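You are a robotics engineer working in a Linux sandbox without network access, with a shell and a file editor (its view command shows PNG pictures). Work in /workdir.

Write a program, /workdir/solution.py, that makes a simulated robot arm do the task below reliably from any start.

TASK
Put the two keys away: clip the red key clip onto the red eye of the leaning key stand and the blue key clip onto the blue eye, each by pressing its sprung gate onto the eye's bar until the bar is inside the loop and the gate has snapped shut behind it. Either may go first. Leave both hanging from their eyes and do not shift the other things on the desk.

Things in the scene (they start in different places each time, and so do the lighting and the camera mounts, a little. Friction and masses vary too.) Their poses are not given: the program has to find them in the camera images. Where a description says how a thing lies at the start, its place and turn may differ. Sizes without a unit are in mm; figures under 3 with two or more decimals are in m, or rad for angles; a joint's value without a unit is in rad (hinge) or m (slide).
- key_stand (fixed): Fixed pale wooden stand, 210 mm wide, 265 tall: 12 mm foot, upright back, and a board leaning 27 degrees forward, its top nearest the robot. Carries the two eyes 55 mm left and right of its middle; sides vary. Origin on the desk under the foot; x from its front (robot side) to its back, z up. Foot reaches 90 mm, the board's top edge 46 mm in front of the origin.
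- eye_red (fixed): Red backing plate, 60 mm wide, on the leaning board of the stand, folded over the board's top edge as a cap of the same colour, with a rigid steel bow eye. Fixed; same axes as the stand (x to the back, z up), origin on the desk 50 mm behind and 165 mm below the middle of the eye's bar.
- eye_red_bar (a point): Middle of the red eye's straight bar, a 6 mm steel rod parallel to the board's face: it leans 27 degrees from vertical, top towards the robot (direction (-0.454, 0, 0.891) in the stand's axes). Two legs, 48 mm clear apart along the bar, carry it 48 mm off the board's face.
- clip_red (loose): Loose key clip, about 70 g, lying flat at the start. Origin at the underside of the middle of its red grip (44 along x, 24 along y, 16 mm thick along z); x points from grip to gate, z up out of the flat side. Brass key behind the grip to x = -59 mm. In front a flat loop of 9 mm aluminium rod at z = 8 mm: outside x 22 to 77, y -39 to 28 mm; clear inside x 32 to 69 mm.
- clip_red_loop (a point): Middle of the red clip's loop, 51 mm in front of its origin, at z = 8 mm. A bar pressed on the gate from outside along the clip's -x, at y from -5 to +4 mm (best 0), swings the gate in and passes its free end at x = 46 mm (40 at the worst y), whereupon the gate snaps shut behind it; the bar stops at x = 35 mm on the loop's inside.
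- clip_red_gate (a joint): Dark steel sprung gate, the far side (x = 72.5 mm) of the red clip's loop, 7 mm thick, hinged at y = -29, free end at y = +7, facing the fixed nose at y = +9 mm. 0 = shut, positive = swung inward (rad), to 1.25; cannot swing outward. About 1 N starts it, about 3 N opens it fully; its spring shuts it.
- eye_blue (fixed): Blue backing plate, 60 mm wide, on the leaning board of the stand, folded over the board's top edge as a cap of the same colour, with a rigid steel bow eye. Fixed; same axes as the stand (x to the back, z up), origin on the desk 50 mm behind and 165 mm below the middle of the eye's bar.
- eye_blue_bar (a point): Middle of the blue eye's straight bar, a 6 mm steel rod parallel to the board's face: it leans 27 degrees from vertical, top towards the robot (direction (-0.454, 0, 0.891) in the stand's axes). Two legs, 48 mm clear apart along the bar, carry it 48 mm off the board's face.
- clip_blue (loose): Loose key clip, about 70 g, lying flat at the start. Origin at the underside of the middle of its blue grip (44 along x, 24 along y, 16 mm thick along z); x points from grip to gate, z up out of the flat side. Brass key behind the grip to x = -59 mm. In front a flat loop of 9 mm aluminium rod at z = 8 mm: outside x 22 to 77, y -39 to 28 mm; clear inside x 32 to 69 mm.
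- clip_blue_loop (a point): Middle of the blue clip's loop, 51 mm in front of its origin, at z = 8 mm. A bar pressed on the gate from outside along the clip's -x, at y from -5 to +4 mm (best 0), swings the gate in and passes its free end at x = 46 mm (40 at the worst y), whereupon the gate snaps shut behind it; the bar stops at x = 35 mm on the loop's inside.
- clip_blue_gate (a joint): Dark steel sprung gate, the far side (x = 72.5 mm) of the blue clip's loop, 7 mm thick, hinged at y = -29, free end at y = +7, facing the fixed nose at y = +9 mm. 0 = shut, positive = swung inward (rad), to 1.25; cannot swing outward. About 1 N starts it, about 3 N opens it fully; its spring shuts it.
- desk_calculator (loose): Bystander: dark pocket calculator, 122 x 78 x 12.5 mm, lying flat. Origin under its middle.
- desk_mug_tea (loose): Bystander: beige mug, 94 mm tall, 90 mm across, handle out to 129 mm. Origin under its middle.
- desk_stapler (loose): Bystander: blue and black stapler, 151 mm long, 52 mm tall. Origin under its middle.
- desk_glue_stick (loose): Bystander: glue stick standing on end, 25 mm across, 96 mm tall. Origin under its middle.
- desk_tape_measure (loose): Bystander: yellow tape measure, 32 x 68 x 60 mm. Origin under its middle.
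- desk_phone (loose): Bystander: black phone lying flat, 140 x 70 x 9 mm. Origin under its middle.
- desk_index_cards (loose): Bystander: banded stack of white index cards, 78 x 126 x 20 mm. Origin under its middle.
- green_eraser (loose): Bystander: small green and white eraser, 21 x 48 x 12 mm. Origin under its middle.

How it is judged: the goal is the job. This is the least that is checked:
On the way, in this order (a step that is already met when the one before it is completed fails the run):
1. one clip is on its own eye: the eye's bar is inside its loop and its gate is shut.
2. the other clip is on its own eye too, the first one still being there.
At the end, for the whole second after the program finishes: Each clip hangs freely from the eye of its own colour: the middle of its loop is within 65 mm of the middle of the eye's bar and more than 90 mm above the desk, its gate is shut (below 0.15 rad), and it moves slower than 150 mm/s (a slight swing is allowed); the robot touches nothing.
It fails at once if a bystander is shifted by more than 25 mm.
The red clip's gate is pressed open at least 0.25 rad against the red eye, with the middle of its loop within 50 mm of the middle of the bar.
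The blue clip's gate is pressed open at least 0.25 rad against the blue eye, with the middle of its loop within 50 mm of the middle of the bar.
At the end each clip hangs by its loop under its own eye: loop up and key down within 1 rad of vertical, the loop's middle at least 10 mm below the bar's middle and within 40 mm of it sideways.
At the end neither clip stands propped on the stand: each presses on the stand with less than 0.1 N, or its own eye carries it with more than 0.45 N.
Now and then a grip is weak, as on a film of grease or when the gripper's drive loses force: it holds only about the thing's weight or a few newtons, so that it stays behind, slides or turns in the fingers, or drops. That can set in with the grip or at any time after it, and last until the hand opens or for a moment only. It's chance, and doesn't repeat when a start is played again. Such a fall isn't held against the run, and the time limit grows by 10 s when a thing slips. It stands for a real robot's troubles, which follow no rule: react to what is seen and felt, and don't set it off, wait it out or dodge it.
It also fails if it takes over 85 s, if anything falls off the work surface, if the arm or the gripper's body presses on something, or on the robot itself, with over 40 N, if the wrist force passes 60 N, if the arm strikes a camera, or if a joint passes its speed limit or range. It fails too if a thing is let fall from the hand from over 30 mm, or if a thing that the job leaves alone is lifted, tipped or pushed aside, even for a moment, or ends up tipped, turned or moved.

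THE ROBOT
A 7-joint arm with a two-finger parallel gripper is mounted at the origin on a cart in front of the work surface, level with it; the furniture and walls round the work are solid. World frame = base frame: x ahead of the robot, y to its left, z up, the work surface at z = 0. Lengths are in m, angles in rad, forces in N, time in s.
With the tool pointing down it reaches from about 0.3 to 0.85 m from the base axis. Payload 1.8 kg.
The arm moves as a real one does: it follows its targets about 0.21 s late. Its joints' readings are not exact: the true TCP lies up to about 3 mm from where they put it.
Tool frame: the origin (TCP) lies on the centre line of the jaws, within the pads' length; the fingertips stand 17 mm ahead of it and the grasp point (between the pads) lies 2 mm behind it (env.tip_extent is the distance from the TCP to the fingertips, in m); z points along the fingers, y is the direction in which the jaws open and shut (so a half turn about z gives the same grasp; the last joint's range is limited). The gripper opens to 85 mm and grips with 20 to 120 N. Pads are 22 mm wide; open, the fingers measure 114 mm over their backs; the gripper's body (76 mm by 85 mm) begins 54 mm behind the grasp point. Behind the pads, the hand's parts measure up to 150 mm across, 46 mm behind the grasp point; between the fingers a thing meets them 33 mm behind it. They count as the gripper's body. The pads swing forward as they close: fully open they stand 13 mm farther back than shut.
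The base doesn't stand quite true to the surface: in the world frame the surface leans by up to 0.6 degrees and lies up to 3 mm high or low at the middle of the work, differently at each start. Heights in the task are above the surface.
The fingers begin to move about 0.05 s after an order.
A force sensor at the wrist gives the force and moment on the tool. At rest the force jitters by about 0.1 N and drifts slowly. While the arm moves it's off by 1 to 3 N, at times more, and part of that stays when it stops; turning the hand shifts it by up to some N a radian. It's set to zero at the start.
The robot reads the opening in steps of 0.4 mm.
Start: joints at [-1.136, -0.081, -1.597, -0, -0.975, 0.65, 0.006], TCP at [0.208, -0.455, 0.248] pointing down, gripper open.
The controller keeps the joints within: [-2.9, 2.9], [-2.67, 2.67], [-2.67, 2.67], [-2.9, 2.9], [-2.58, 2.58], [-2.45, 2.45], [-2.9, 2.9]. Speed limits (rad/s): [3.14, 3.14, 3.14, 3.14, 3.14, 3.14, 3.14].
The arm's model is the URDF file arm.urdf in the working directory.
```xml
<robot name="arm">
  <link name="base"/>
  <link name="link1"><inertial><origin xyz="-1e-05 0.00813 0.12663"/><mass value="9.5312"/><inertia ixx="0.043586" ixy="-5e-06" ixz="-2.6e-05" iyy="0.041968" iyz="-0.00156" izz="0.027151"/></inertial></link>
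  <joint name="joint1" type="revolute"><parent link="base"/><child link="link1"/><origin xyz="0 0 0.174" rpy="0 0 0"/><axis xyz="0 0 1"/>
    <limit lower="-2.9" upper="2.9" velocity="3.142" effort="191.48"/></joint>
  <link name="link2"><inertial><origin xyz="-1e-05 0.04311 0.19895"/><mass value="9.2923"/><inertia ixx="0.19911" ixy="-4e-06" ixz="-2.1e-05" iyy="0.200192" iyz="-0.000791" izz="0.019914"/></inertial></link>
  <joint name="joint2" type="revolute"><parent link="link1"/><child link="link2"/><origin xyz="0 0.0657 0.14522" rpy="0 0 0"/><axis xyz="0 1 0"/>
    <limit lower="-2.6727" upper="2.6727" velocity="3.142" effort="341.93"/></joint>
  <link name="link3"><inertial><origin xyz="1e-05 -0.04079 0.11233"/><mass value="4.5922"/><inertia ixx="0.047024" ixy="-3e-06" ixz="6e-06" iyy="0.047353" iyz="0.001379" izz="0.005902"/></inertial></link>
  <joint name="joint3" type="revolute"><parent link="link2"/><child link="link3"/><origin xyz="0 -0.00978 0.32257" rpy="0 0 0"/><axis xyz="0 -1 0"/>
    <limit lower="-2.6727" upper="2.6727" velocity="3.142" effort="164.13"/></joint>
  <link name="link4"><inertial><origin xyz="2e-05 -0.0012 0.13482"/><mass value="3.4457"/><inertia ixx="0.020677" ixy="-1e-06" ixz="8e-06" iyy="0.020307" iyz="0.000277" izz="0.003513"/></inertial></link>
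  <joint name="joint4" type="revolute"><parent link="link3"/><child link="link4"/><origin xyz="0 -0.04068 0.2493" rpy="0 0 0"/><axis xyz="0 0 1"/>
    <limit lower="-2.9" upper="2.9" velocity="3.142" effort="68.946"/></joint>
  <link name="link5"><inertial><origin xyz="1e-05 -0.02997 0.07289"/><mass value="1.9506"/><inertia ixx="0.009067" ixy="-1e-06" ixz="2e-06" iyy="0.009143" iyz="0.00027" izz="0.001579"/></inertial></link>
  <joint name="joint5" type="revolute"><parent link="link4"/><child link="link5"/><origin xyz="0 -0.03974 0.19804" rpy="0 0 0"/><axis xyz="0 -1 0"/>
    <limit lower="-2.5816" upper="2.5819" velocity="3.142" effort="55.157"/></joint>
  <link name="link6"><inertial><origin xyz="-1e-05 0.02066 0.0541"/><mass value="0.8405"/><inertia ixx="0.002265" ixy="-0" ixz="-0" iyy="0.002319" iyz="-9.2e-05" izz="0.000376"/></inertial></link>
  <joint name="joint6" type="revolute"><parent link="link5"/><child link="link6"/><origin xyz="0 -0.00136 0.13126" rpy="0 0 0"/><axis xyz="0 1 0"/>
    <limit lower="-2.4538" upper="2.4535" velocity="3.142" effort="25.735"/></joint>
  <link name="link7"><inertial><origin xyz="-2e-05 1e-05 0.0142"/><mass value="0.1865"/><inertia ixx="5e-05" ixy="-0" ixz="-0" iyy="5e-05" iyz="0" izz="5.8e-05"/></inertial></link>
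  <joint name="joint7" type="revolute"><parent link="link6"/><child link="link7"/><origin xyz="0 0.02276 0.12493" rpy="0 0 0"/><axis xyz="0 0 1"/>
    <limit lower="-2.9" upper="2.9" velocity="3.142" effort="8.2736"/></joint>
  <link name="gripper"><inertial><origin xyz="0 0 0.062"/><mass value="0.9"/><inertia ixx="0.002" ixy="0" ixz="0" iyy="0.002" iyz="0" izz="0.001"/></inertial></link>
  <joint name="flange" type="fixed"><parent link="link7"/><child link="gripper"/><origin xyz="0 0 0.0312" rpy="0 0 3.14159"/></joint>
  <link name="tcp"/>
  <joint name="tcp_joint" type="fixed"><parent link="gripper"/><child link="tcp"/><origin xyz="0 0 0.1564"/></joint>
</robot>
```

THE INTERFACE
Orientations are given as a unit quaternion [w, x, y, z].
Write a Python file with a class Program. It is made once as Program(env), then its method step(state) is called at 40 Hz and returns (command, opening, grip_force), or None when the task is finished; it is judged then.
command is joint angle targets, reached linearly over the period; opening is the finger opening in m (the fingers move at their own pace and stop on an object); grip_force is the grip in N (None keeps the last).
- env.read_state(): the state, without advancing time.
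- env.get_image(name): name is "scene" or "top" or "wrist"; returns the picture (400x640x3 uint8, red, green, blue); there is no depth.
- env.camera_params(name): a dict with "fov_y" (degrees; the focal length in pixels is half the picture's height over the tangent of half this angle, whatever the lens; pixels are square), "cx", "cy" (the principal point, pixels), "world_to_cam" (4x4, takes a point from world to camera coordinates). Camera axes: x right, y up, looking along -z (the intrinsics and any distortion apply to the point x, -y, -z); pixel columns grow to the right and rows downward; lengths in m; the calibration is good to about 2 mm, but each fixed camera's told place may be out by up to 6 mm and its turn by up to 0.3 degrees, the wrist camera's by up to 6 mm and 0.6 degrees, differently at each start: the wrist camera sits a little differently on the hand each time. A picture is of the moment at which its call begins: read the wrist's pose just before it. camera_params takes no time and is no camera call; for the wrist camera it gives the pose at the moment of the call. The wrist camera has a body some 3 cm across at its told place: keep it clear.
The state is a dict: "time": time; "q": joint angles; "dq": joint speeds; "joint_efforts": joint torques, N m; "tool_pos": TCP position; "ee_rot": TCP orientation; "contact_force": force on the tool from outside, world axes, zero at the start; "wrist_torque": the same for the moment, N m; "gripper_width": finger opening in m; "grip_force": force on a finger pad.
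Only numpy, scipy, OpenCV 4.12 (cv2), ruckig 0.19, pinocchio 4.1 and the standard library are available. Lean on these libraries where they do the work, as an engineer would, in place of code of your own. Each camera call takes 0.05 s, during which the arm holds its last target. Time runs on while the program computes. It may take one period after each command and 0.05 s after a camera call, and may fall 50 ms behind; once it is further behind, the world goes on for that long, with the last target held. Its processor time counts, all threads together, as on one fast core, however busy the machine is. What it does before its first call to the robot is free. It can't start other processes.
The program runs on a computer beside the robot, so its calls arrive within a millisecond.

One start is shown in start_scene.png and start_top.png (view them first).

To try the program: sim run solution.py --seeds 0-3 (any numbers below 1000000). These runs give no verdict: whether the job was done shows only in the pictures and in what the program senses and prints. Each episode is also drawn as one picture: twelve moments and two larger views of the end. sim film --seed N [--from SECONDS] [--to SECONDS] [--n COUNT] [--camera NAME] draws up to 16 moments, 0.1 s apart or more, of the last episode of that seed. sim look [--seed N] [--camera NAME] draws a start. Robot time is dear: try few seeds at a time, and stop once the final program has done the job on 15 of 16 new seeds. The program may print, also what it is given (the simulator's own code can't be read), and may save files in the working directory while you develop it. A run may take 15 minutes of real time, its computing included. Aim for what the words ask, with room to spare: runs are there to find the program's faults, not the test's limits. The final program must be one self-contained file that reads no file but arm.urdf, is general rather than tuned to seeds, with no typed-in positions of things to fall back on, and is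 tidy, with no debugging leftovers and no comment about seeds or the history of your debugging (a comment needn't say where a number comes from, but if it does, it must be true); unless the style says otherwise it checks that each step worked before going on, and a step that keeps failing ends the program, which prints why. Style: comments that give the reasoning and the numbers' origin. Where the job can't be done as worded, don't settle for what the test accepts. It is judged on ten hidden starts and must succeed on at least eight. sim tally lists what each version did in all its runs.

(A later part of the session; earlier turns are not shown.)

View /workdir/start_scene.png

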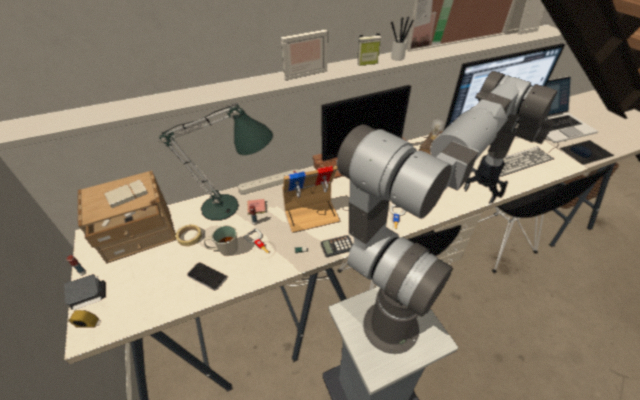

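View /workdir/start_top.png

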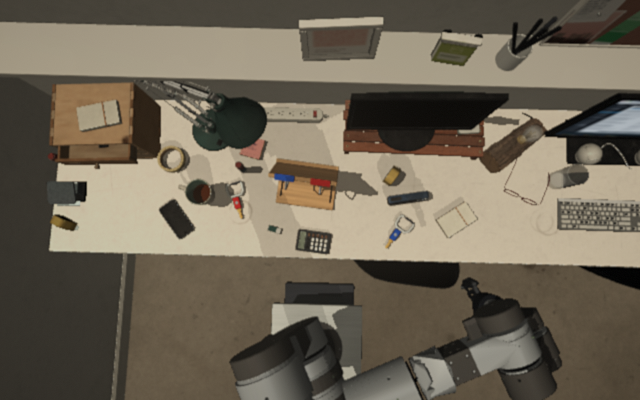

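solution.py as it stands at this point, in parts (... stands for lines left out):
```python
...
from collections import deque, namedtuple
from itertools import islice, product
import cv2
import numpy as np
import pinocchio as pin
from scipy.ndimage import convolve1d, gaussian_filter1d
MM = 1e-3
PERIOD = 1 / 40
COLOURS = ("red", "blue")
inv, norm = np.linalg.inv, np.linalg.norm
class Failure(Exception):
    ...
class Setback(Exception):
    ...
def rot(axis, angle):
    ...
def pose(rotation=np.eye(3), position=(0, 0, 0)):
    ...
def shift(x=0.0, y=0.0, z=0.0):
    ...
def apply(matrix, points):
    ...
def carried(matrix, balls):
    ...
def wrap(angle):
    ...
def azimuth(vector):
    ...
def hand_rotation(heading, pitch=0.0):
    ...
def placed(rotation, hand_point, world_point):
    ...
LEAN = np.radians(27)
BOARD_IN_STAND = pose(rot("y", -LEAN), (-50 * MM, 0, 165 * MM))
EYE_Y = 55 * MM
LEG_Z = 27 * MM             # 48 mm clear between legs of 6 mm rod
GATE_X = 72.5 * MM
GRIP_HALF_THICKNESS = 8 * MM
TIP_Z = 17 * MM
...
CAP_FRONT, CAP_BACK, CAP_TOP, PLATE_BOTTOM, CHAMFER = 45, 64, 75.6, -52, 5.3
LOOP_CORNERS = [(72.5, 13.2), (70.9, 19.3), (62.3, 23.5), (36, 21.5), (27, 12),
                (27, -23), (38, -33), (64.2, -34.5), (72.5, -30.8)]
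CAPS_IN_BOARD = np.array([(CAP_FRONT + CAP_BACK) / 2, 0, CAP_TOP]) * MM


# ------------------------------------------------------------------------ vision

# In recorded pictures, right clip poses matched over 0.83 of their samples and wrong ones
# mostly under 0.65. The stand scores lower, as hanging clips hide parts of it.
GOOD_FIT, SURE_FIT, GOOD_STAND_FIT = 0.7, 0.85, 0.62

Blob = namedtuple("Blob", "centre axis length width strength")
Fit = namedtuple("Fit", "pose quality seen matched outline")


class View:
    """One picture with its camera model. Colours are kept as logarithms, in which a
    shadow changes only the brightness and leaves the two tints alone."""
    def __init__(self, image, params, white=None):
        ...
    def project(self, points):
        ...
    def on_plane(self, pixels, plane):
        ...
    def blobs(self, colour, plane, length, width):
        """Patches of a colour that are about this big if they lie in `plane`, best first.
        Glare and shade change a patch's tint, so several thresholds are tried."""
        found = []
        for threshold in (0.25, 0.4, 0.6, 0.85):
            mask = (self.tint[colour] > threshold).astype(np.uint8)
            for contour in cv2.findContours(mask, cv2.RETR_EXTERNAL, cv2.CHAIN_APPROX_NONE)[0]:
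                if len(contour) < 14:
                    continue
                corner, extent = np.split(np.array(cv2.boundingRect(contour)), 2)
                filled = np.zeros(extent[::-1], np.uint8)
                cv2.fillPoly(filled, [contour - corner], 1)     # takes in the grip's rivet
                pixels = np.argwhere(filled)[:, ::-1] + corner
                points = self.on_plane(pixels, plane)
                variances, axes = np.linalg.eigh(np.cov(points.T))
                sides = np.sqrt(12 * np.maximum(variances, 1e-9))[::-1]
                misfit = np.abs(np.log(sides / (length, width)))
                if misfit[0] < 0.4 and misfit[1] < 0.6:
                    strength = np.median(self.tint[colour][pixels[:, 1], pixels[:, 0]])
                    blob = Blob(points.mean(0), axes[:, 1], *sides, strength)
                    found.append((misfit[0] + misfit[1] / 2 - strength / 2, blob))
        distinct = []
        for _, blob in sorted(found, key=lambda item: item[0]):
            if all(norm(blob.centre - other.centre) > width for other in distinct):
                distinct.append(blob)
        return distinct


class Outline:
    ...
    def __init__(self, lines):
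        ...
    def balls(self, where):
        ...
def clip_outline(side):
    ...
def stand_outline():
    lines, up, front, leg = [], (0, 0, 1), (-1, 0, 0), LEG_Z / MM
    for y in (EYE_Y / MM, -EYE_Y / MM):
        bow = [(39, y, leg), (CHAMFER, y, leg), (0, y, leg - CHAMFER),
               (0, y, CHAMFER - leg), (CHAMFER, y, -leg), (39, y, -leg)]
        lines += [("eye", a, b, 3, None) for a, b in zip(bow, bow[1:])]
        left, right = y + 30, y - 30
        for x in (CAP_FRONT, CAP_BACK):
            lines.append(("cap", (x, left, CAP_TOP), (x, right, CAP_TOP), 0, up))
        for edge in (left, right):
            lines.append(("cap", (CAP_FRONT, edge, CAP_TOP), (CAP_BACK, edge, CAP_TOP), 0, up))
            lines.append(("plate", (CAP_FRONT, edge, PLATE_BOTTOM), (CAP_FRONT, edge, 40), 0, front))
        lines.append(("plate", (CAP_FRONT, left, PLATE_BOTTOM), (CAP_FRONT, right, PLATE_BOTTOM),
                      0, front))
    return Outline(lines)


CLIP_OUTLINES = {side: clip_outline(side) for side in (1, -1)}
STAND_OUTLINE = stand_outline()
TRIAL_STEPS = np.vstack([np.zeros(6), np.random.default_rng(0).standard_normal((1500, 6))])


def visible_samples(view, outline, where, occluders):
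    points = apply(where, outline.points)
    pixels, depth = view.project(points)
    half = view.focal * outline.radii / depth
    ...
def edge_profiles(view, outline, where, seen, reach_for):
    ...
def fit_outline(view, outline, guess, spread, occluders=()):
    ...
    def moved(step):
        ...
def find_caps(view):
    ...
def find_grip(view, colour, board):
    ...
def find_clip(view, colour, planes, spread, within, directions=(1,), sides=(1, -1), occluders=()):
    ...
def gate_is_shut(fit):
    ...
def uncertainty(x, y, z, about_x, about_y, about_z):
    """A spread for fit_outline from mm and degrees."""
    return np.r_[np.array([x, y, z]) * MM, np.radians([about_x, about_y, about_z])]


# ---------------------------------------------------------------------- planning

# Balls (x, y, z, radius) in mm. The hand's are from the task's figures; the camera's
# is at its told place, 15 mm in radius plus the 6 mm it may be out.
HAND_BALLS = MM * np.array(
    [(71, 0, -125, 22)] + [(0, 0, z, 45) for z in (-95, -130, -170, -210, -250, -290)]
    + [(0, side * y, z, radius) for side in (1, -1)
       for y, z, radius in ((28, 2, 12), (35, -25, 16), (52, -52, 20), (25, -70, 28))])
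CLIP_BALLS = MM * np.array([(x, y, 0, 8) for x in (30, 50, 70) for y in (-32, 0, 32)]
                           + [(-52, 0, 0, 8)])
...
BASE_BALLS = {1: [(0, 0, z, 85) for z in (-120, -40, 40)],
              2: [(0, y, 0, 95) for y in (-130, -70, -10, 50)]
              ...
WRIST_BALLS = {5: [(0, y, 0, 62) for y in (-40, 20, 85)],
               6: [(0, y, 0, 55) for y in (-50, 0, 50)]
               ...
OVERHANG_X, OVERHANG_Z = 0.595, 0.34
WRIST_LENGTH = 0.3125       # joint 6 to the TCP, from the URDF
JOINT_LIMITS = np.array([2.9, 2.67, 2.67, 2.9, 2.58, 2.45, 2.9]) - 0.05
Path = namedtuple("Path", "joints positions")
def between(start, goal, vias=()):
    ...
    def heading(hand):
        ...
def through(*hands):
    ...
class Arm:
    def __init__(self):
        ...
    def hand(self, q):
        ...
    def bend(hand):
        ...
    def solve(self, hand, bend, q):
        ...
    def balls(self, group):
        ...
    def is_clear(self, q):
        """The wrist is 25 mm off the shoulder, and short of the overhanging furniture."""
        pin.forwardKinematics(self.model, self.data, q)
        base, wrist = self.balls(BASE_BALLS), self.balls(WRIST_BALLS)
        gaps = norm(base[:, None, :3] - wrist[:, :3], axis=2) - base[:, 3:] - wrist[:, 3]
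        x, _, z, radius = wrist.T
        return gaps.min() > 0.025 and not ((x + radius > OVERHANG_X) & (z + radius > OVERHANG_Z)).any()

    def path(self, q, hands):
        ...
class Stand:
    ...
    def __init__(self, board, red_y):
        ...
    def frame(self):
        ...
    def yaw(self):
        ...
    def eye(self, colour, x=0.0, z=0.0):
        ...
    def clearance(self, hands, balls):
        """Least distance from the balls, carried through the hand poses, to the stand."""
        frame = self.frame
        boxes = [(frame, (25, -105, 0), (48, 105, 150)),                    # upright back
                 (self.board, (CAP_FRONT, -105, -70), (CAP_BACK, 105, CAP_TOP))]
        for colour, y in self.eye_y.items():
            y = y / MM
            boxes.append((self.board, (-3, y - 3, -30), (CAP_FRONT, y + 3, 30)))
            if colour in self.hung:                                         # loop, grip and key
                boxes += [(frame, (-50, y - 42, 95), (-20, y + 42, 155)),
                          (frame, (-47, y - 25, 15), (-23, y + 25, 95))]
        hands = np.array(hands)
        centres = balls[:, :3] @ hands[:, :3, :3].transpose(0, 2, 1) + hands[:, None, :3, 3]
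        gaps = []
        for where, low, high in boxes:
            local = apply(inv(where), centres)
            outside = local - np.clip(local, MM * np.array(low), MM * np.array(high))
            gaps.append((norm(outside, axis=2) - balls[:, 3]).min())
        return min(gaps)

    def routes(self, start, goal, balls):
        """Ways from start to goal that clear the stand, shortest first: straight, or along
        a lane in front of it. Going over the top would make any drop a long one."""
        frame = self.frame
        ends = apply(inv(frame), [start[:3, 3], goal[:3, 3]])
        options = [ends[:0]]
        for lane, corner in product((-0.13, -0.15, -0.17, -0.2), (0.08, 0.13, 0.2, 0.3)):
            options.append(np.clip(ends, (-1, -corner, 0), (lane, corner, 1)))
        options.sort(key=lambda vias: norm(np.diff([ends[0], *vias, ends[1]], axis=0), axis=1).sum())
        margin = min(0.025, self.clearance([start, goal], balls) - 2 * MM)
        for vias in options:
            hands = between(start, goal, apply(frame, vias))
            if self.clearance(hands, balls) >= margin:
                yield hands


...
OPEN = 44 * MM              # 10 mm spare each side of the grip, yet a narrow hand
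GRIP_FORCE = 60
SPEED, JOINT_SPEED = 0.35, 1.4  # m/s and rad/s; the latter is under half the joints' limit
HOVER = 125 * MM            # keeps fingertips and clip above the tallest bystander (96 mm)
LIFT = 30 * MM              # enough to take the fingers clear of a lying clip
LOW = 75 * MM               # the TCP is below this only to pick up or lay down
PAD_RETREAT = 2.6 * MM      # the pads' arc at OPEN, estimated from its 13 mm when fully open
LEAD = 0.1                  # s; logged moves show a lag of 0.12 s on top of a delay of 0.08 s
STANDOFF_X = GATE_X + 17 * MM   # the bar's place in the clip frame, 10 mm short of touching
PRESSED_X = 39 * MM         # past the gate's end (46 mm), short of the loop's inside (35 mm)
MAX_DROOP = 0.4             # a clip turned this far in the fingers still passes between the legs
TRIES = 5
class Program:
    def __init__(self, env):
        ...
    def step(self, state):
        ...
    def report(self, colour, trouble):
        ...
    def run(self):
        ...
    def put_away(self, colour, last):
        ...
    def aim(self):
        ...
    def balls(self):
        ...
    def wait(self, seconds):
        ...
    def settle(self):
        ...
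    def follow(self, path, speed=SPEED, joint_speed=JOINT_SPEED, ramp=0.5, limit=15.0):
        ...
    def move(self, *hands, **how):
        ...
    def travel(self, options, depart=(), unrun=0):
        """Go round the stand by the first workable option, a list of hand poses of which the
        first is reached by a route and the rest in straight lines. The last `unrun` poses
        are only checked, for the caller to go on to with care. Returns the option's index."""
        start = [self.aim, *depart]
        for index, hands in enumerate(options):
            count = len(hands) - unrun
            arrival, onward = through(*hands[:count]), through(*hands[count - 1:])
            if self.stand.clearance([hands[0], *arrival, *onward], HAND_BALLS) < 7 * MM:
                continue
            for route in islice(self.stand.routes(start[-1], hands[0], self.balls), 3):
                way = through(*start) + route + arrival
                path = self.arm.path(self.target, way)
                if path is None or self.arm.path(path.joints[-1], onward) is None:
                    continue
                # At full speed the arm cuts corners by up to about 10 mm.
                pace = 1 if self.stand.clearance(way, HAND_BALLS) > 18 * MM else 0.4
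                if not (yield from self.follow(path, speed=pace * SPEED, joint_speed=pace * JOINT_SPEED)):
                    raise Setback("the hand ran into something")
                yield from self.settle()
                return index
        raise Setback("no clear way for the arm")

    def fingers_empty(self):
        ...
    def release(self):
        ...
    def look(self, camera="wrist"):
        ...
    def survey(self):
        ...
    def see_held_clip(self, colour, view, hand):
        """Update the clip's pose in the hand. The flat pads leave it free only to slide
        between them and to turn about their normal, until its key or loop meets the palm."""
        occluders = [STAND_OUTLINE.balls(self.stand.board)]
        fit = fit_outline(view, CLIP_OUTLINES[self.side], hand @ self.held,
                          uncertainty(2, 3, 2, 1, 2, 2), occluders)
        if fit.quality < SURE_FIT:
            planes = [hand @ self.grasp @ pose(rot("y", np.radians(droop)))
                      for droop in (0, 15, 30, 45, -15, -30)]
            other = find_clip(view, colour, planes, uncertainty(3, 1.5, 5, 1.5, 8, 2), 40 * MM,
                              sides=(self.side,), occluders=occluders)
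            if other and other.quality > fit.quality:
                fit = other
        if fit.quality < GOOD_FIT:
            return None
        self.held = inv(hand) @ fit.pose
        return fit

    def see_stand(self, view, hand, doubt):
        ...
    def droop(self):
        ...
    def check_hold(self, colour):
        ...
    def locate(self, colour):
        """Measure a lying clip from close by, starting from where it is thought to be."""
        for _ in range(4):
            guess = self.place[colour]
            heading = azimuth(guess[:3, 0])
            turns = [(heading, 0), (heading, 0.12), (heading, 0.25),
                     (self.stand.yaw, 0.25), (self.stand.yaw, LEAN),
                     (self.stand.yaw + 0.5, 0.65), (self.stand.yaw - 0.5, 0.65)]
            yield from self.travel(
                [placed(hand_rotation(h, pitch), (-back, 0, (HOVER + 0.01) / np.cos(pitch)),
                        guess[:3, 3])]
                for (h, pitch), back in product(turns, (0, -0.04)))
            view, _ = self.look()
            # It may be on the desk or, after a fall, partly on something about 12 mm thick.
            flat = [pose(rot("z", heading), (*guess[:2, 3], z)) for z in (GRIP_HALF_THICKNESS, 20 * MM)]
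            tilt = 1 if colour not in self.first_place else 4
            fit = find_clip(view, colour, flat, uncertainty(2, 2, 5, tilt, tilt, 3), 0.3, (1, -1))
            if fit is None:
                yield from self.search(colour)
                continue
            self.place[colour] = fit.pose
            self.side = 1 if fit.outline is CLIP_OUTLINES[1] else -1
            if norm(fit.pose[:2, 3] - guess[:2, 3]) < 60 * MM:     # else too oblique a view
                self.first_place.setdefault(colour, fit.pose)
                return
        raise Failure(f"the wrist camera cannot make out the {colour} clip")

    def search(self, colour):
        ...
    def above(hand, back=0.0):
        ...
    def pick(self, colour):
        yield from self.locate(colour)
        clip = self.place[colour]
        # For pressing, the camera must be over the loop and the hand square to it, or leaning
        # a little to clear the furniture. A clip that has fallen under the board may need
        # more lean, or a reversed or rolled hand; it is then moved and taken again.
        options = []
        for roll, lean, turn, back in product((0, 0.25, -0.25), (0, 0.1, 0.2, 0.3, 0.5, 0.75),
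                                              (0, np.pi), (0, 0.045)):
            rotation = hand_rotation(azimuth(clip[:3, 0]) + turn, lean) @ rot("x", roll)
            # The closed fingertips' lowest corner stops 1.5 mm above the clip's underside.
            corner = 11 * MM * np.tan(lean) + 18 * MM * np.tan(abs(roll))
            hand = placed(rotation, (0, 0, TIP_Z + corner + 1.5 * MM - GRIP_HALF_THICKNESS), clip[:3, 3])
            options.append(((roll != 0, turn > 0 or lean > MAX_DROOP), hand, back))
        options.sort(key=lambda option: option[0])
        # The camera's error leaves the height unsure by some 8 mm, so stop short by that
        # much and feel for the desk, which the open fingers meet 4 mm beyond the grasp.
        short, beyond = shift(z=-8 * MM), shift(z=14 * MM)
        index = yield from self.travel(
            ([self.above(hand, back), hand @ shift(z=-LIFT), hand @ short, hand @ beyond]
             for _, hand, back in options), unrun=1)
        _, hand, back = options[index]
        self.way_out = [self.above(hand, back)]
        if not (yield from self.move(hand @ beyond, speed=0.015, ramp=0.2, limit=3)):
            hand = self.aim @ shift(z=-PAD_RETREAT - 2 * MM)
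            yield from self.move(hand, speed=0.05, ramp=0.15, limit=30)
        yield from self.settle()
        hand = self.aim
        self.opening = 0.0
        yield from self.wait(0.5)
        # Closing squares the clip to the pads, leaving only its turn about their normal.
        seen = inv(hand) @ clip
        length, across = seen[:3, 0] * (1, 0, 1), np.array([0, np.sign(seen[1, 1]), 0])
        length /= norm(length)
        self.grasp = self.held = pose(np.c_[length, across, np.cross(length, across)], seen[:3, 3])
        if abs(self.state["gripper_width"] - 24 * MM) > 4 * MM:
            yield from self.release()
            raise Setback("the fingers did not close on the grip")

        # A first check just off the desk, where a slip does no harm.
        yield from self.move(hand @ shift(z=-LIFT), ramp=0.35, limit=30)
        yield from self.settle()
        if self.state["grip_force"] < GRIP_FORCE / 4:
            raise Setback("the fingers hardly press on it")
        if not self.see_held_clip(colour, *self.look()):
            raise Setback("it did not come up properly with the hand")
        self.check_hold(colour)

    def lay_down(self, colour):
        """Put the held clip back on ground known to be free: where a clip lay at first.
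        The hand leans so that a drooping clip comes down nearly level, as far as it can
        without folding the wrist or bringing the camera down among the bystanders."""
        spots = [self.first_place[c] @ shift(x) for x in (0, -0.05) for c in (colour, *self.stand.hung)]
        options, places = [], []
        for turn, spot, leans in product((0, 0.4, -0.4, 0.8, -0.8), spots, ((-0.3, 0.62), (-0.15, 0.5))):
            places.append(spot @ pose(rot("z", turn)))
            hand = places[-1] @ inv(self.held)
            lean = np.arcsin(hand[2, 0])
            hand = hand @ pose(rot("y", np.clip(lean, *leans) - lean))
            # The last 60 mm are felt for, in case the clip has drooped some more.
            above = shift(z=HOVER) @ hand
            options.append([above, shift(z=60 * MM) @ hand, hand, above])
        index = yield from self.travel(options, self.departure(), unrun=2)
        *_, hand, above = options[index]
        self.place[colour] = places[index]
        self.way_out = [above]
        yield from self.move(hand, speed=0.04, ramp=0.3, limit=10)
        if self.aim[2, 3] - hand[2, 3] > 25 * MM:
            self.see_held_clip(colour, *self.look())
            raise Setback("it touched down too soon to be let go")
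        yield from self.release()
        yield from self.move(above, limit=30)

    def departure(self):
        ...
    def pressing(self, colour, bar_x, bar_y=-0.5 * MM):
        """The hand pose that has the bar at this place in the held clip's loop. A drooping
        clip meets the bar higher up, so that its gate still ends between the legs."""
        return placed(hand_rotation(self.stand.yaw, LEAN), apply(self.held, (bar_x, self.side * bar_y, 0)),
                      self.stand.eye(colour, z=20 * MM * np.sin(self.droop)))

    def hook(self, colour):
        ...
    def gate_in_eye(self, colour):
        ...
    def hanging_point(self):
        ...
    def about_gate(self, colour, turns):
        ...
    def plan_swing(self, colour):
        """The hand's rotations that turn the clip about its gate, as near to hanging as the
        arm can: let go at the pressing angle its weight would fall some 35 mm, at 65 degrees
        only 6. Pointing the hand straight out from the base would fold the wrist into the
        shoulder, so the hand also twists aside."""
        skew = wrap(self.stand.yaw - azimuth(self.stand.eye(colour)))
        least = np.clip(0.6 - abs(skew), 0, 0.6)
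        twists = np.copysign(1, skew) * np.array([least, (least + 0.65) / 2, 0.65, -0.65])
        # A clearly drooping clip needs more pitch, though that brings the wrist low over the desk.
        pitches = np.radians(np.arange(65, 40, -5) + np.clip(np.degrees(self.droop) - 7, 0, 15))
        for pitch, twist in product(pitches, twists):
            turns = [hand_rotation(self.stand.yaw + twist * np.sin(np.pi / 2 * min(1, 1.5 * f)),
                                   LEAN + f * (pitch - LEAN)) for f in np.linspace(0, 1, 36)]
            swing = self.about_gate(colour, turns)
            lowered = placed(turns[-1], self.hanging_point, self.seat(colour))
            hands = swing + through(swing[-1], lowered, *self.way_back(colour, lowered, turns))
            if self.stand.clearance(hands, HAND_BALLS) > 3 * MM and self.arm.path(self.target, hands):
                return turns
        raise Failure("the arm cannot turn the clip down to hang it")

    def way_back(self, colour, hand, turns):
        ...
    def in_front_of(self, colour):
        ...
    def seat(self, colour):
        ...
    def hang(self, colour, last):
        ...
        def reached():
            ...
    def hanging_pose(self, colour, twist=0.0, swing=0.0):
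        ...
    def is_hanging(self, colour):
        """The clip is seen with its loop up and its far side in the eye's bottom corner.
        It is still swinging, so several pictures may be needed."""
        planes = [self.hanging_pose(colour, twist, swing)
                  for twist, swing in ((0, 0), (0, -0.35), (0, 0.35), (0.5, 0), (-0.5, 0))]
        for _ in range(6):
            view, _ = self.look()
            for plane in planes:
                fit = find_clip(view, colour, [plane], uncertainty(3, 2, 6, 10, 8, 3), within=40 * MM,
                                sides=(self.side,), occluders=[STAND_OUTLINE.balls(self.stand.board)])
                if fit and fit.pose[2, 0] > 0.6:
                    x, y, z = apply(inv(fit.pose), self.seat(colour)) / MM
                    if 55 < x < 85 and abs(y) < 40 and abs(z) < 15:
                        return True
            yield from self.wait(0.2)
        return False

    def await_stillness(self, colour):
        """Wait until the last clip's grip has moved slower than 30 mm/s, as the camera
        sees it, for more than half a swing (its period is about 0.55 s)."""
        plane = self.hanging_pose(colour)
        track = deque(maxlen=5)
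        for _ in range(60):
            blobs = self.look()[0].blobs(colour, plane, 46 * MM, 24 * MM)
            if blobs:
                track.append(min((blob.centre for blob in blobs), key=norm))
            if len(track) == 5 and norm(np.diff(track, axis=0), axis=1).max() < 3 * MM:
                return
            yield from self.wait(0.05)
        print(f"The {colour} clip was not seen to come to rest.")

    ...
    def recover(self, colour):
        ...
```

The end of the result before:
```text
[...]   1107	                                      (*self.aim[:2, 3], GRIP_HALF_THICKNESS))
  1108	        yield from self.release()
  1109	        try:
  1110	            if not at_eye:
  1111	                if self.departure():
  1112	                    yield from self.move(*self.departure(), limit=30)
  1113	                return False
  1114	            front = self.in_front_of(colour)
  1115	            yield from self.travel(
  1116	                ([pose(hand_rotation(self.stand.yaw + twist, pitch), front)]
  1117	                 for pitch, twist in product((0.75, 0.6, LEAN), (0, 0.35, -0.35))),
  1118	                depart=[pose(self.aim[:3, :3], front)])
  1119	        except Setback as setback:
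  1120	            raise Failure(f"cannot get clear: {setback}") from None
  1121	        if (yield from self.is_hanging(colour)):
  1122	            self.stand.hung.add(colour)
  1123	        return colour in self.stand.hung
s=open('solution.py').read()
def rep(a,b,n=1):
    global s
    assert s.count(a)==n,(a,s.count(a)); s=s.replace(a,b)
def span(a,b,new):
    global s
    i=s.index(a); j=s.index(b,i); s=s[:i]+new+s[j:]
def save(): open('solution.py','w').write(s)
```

```bash
cd /workdir && cp solution.py dev/before_tidy.py && cat > /tmp/e.py <<'EOF'
exec(open('dev/ed.py').read())
rep('''# In recorded pictures, right clip poses matched over 0.83 of their samples and wrong ones
# mostly under 0.65. The stand scores lower, as hanging clips hide parts of it.''',
'''# In recorded pictures, right clip poses typically matched over 0.85 of their samples and
# wrong ones under 0.65. The stand scores lower, as hanging clips hide parts of it.''')
rep('Blob = namedtuple("Blob", "centre axis length width strength")','Blob = namedtuple("Blob", "centre axis")')
rep('''                    blob = Blob(points.mean(0), axes[:, 1], *sides, strength)
''','''                    blob = Blob(points.mean(0), axes[:, 1])
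''')
rep('''            lines.append(("plate", (CAP_FRONT, edge, PLATE_BOTTOM), (CAP_FRONT, edge, 40), 0, front))
        lines.append(("plate", (CAP_FRONT, left, PLATE_BOTTOM), (CAP_FRONT, right, PLATE_BOTTOM),
                      0, front))
''','''        plate = [(CAP_FRONT, left, 40), (CAP_FRONT, left, PLATE_BOTTOM),
                 (CAP_FRONT, right, PLATE_BOTTOM), (CAP_FRONT, right, 40)]
        lines += [("plate", a, b, 0, front) for a, b in zip(plate, plate[1:])]
''')
rep('''TRIAL_STEPS = np''','''# A fixed cloud of pose changes, in units of a guess's uncertainty, for the fit to try.
TRIAL_STEPS = np''')
rep('''# Balls (x, y, z, radius) in mm. The hand's are from the task's figures; the camera's
# is at its told place, 15 mm in radius plus the 6 mm it may be out.''',
'''# Balls (x, y, z, radius) in mm. The first is the camera, at its told place: 15 mm in radius
# plus the 6 mm it may be out, rounded up. The rest are estimated from the task's figures.''')
rep('''        return gaps.min() > 0.025 and not ((x + radius > OVERHANG_X) & (z + radius > OVERHANG_Z)).any()
''','''        overreach = (x + radius > OVERHANG_X) & (z + radius > OVERHANG_Z)
        return gaps.min() > 0.025 and not overreach.any()
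''')
rep('''        """Least distance from the balls, carried through the hand poses, to the stand."""
''','''        """Least distance from the balls, carried through the hand poses, to the stand. Sizes
        of its parts that the task does not give are estimated from pictures."""
''')
rep('''        options.sort(key=lambda vias: norm(np.diff([ends[0], *vias, ends[1]], axis=0), axis=1).sum())
''','''        options.sort(key=lambda way: norm(np.diff([ends[0], *way, ends[1]], axis=0), axis=1).sum())
''')
rep('''                # At full speed the arm cuts corners by up to about 10 mm.
''','''                # Smoothing and lag cut corners by up to about 10 mm at full speed.
''')
rep('''                if not (yield from self.follow(path, speed=pace * SPEED, joint_speed=pace * JOINT_SPEED)):
''','''                if not (yield from self.follow(path, pace * SPEED, pace * JOINT_SPEED)):
''')
rep('''            flat = [pose(rot("z", heading), (*guess[:2, 3], z)) for z in (GRIP_HALF_THICKNESS, 20 * MM)]
''','''            flat = [pose(rot("z", heading), (*guess[:2, 3], GRIP_HALF_THICKNESS + under))
                    for under in (0, 12 * MM)]
''')
rep('''            hand = placed(rotation, (0, 0, TIP_Z + corner + 1.5 * MM - GRIP_HALF_THICKNESS), clip[:3, 3])
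''','''            depth = TIP_Z + corner + 1.5 * MM - GRIP_HALF_THICKNESS
            hand = placed(rotation, (0, 0, depth), clip[:3, 3])
''')
rep('''        """Put the held clip back on ground known to be free: where a clip lay at first.
        The hand leans so that a drooping clip comes down nearly level, as far as it can
        without folding the wrist or bringing the camera down among the bystanders."""
        spots = [self.first_place[c] @ shift(x) for x in (0, -0.05) for c in (colour, *self.stand.hung)]
        options, places = [], []
        for turn, spot, leans in product((0, 0.4, -0.4, 0.8, -0.8), spots, ((-0.3, 0.62), (-0.15, 0.5))):
''','''        """Put the held clip back where a clip lay at first, as that ground is known to be free;
        if the arm cannot, then a little behind it or turned. The hand leans so that a drooping
        clip comes down nearly level, as far as it can without folding the wrist or bringing
        the camera down among the bystanders."""
        spots = [self.first_place[other] @ shift(x)
                 for x in (0, -0.05) for other in (colour, *self.stand.hung)]
        options, places = [], []
        for turn, spot, leans in product((0, 0.4, -0.4, 0.8, -0.8), spots,
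                                         ((-0.3, 0.62), (-0.15, 0.5))):
''')
rep('''        return placed(hand_rotation(self.stand.yaw, LEAN), apply(self.held, (bar_x, self.side * bar_y, 0)),
                      self.stand.eye(colour, z=20 * MM * np.sin(self.droop)))
''','''        return placed(hand_rotation(self.stand.yaw, LEAN),
                      apply(self.held, (bar_x, self.side * bar_y, 0)),
                      self.stand.eye(colour, z=20 * MM * np.sin(self.droop)))
''')
rep('''            if self.stand.clearance(hands, HAND_BALLS) > 3 * MM and self.arm.path(self.target, hands):
                return turns
''','''            clear = self.stand.clearance(hands, HAND_BALLS) > 3 * MM
            if clear and self.arm.path(self.target, hands):
                return turns
''')
rep('''        for _ in range(6):
            view, _ = self.look()
            for plane in planes:
                fit = find_clip(view, colour, [plane], uncertainty(3, 2, 6, 10, 8, 3), within=40 * MM,
                                sides=(self.side,), occluders=[STAND_OUTLINE.balls(self.stand.board)])
''','''        occluders = [STAND_OUTLINE.balls(self.stand.board)]
        for _ in range(6):
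            view, _ = self.look()
            for plane in planes:
                fit = find_clip(view, colour, [plane], uncertainty(3, 2, 6, 10, 8, 3), 40 * MM,
                                sides=(self.side,), occluders=occluders)
''')
rep('''            if blobs:
                track.append(min((blob.centre for blob in blobs), key=norm))
''','''            grips = [blob.centre for blob in blobs if norm(blob.centre) < 50 * MM]
            if grips:
                track.append(min(grips, key=norm))
''')
save()
EOF
python3 /tmp/e.py && awk 'length>100{print FILENAME": "FNR": "length}' solution.py; sed -i 's/\.strength/.centre[0]*0/g' dev/t_top.py; python3 -m pyflakes solution.py 2>&1 | head; sed -n 205,225p solution.py
OMP_NUM_THREADS=1 timeout 1500 python3 dev/mock.py 2>&1 | tail -8
```

```text

def stand_outline():
    lines, up, front, leg = [], (0, 0, 1), (-1, 0, 0), LEG_Z / MM
    for y in (EYE_Y / MM, -EYE_Y / MM):
        bow = [(39, y, leg), (CHAMFER, y, leg), (0, y, leg - CHAMFER),
               (0, y, CHAMFER - leg), (CHAMFER, y, -leg), (39, y, -leg)]
        lines += [("eye", a, b, 3, None) for a, b in zip(bow, bow[1:])]
        left, right = y + 30, y - 30
        for x in (CAP_FRONT, CAP_BACK):
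            lines.append(("cap", (x, left, CAP_TOP), (x, right, CAP_TOP), 0, up))
        for edge in (left, right):
            lines.append(("cap", (CAP_FRONT, edge, CAP_TOP), (CAP_BACK, edge, CAP_TOP), 0, up))
        plate = [(CAP_FRONT, left, 40), (CAP_FRONT, left, PLATE_BOTTOM),
                 (CAP_FRONT, right, PLATE_BOTTOM), (CAP_FRONT, right, 40)]
        lines += [("plate", a, b, 0, front) for a, b in zip(plate, plate[1:])]
    return Outline(lines)


CLIP_OUTLINES = {side: clip_outline(side) for side in (1, -1)}
STAND_OUTLINE = stand_outline()
# A fixed cloud of pose changes, in units of a guess's uncertainty, for the fit to try.
72 T30.8 cpu0.0 v1.4 by1.000 r0.000 t0.0 b0 stand0.029 xmin0.34 [0, 'g0', 'p65 tw-0.19', 'g0', 'p65 tw-0.03'] 
73 T30.4 cpu0.1 v1.4 by0.016 r0.045 t22.5 b23 stand0.029 xmin0.36 [0, 'g0', 'p65 tw0.14', 'g0', 'p65 tw0.00'] 
74 T30.5 cpu0.0 v1.4 by0.095 r0.013 t23.4 b23 stand0.022 xmin0.40 [0, 'g0', 'p65 tw-0.37', 'g0', 'p65 tw-0.18'] 
75 T31.4 cpu0.0 v1.4 by0.026 r0.013 t23.3 b21 stand0.023 xmin0.33 [0, 'g0', 'p65 tw0.37', 'g0', 'p65 tw0.16'] 
76 T31.2 cpu0.0 v1.4 by0.036 r0.013 t21.9 b13 stand0.017 xmin0.40 [0, 'g0', 'p65 tw-0.50', 'g6', 'p65 tw-0.30'] 
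77 T32.8 cpu0.0 v1.4 by0.041 r0.013 t8.4 b21 stand0.011 xmin0.36 [0, 'g0', 'p65 tw-0.56', 'g0', 'p65 tw-0.34'] 
78 T30.8 cpu0.0 v1.4 by0.058 r0.045 t8.3 b23 stand0.026 xmin0.37 [0, 'g0', 'p65 tw0.30', 'g0', 'p65 tw0.10'] 
79 T31.9 cpu0.0 v1.4 by1.000 r0.000 t0.0 b0 stand0.032 xmin0.42 [0, 'g-0', 'p65 tw-0.12', 'g0', 'p65 tw0.00']
```

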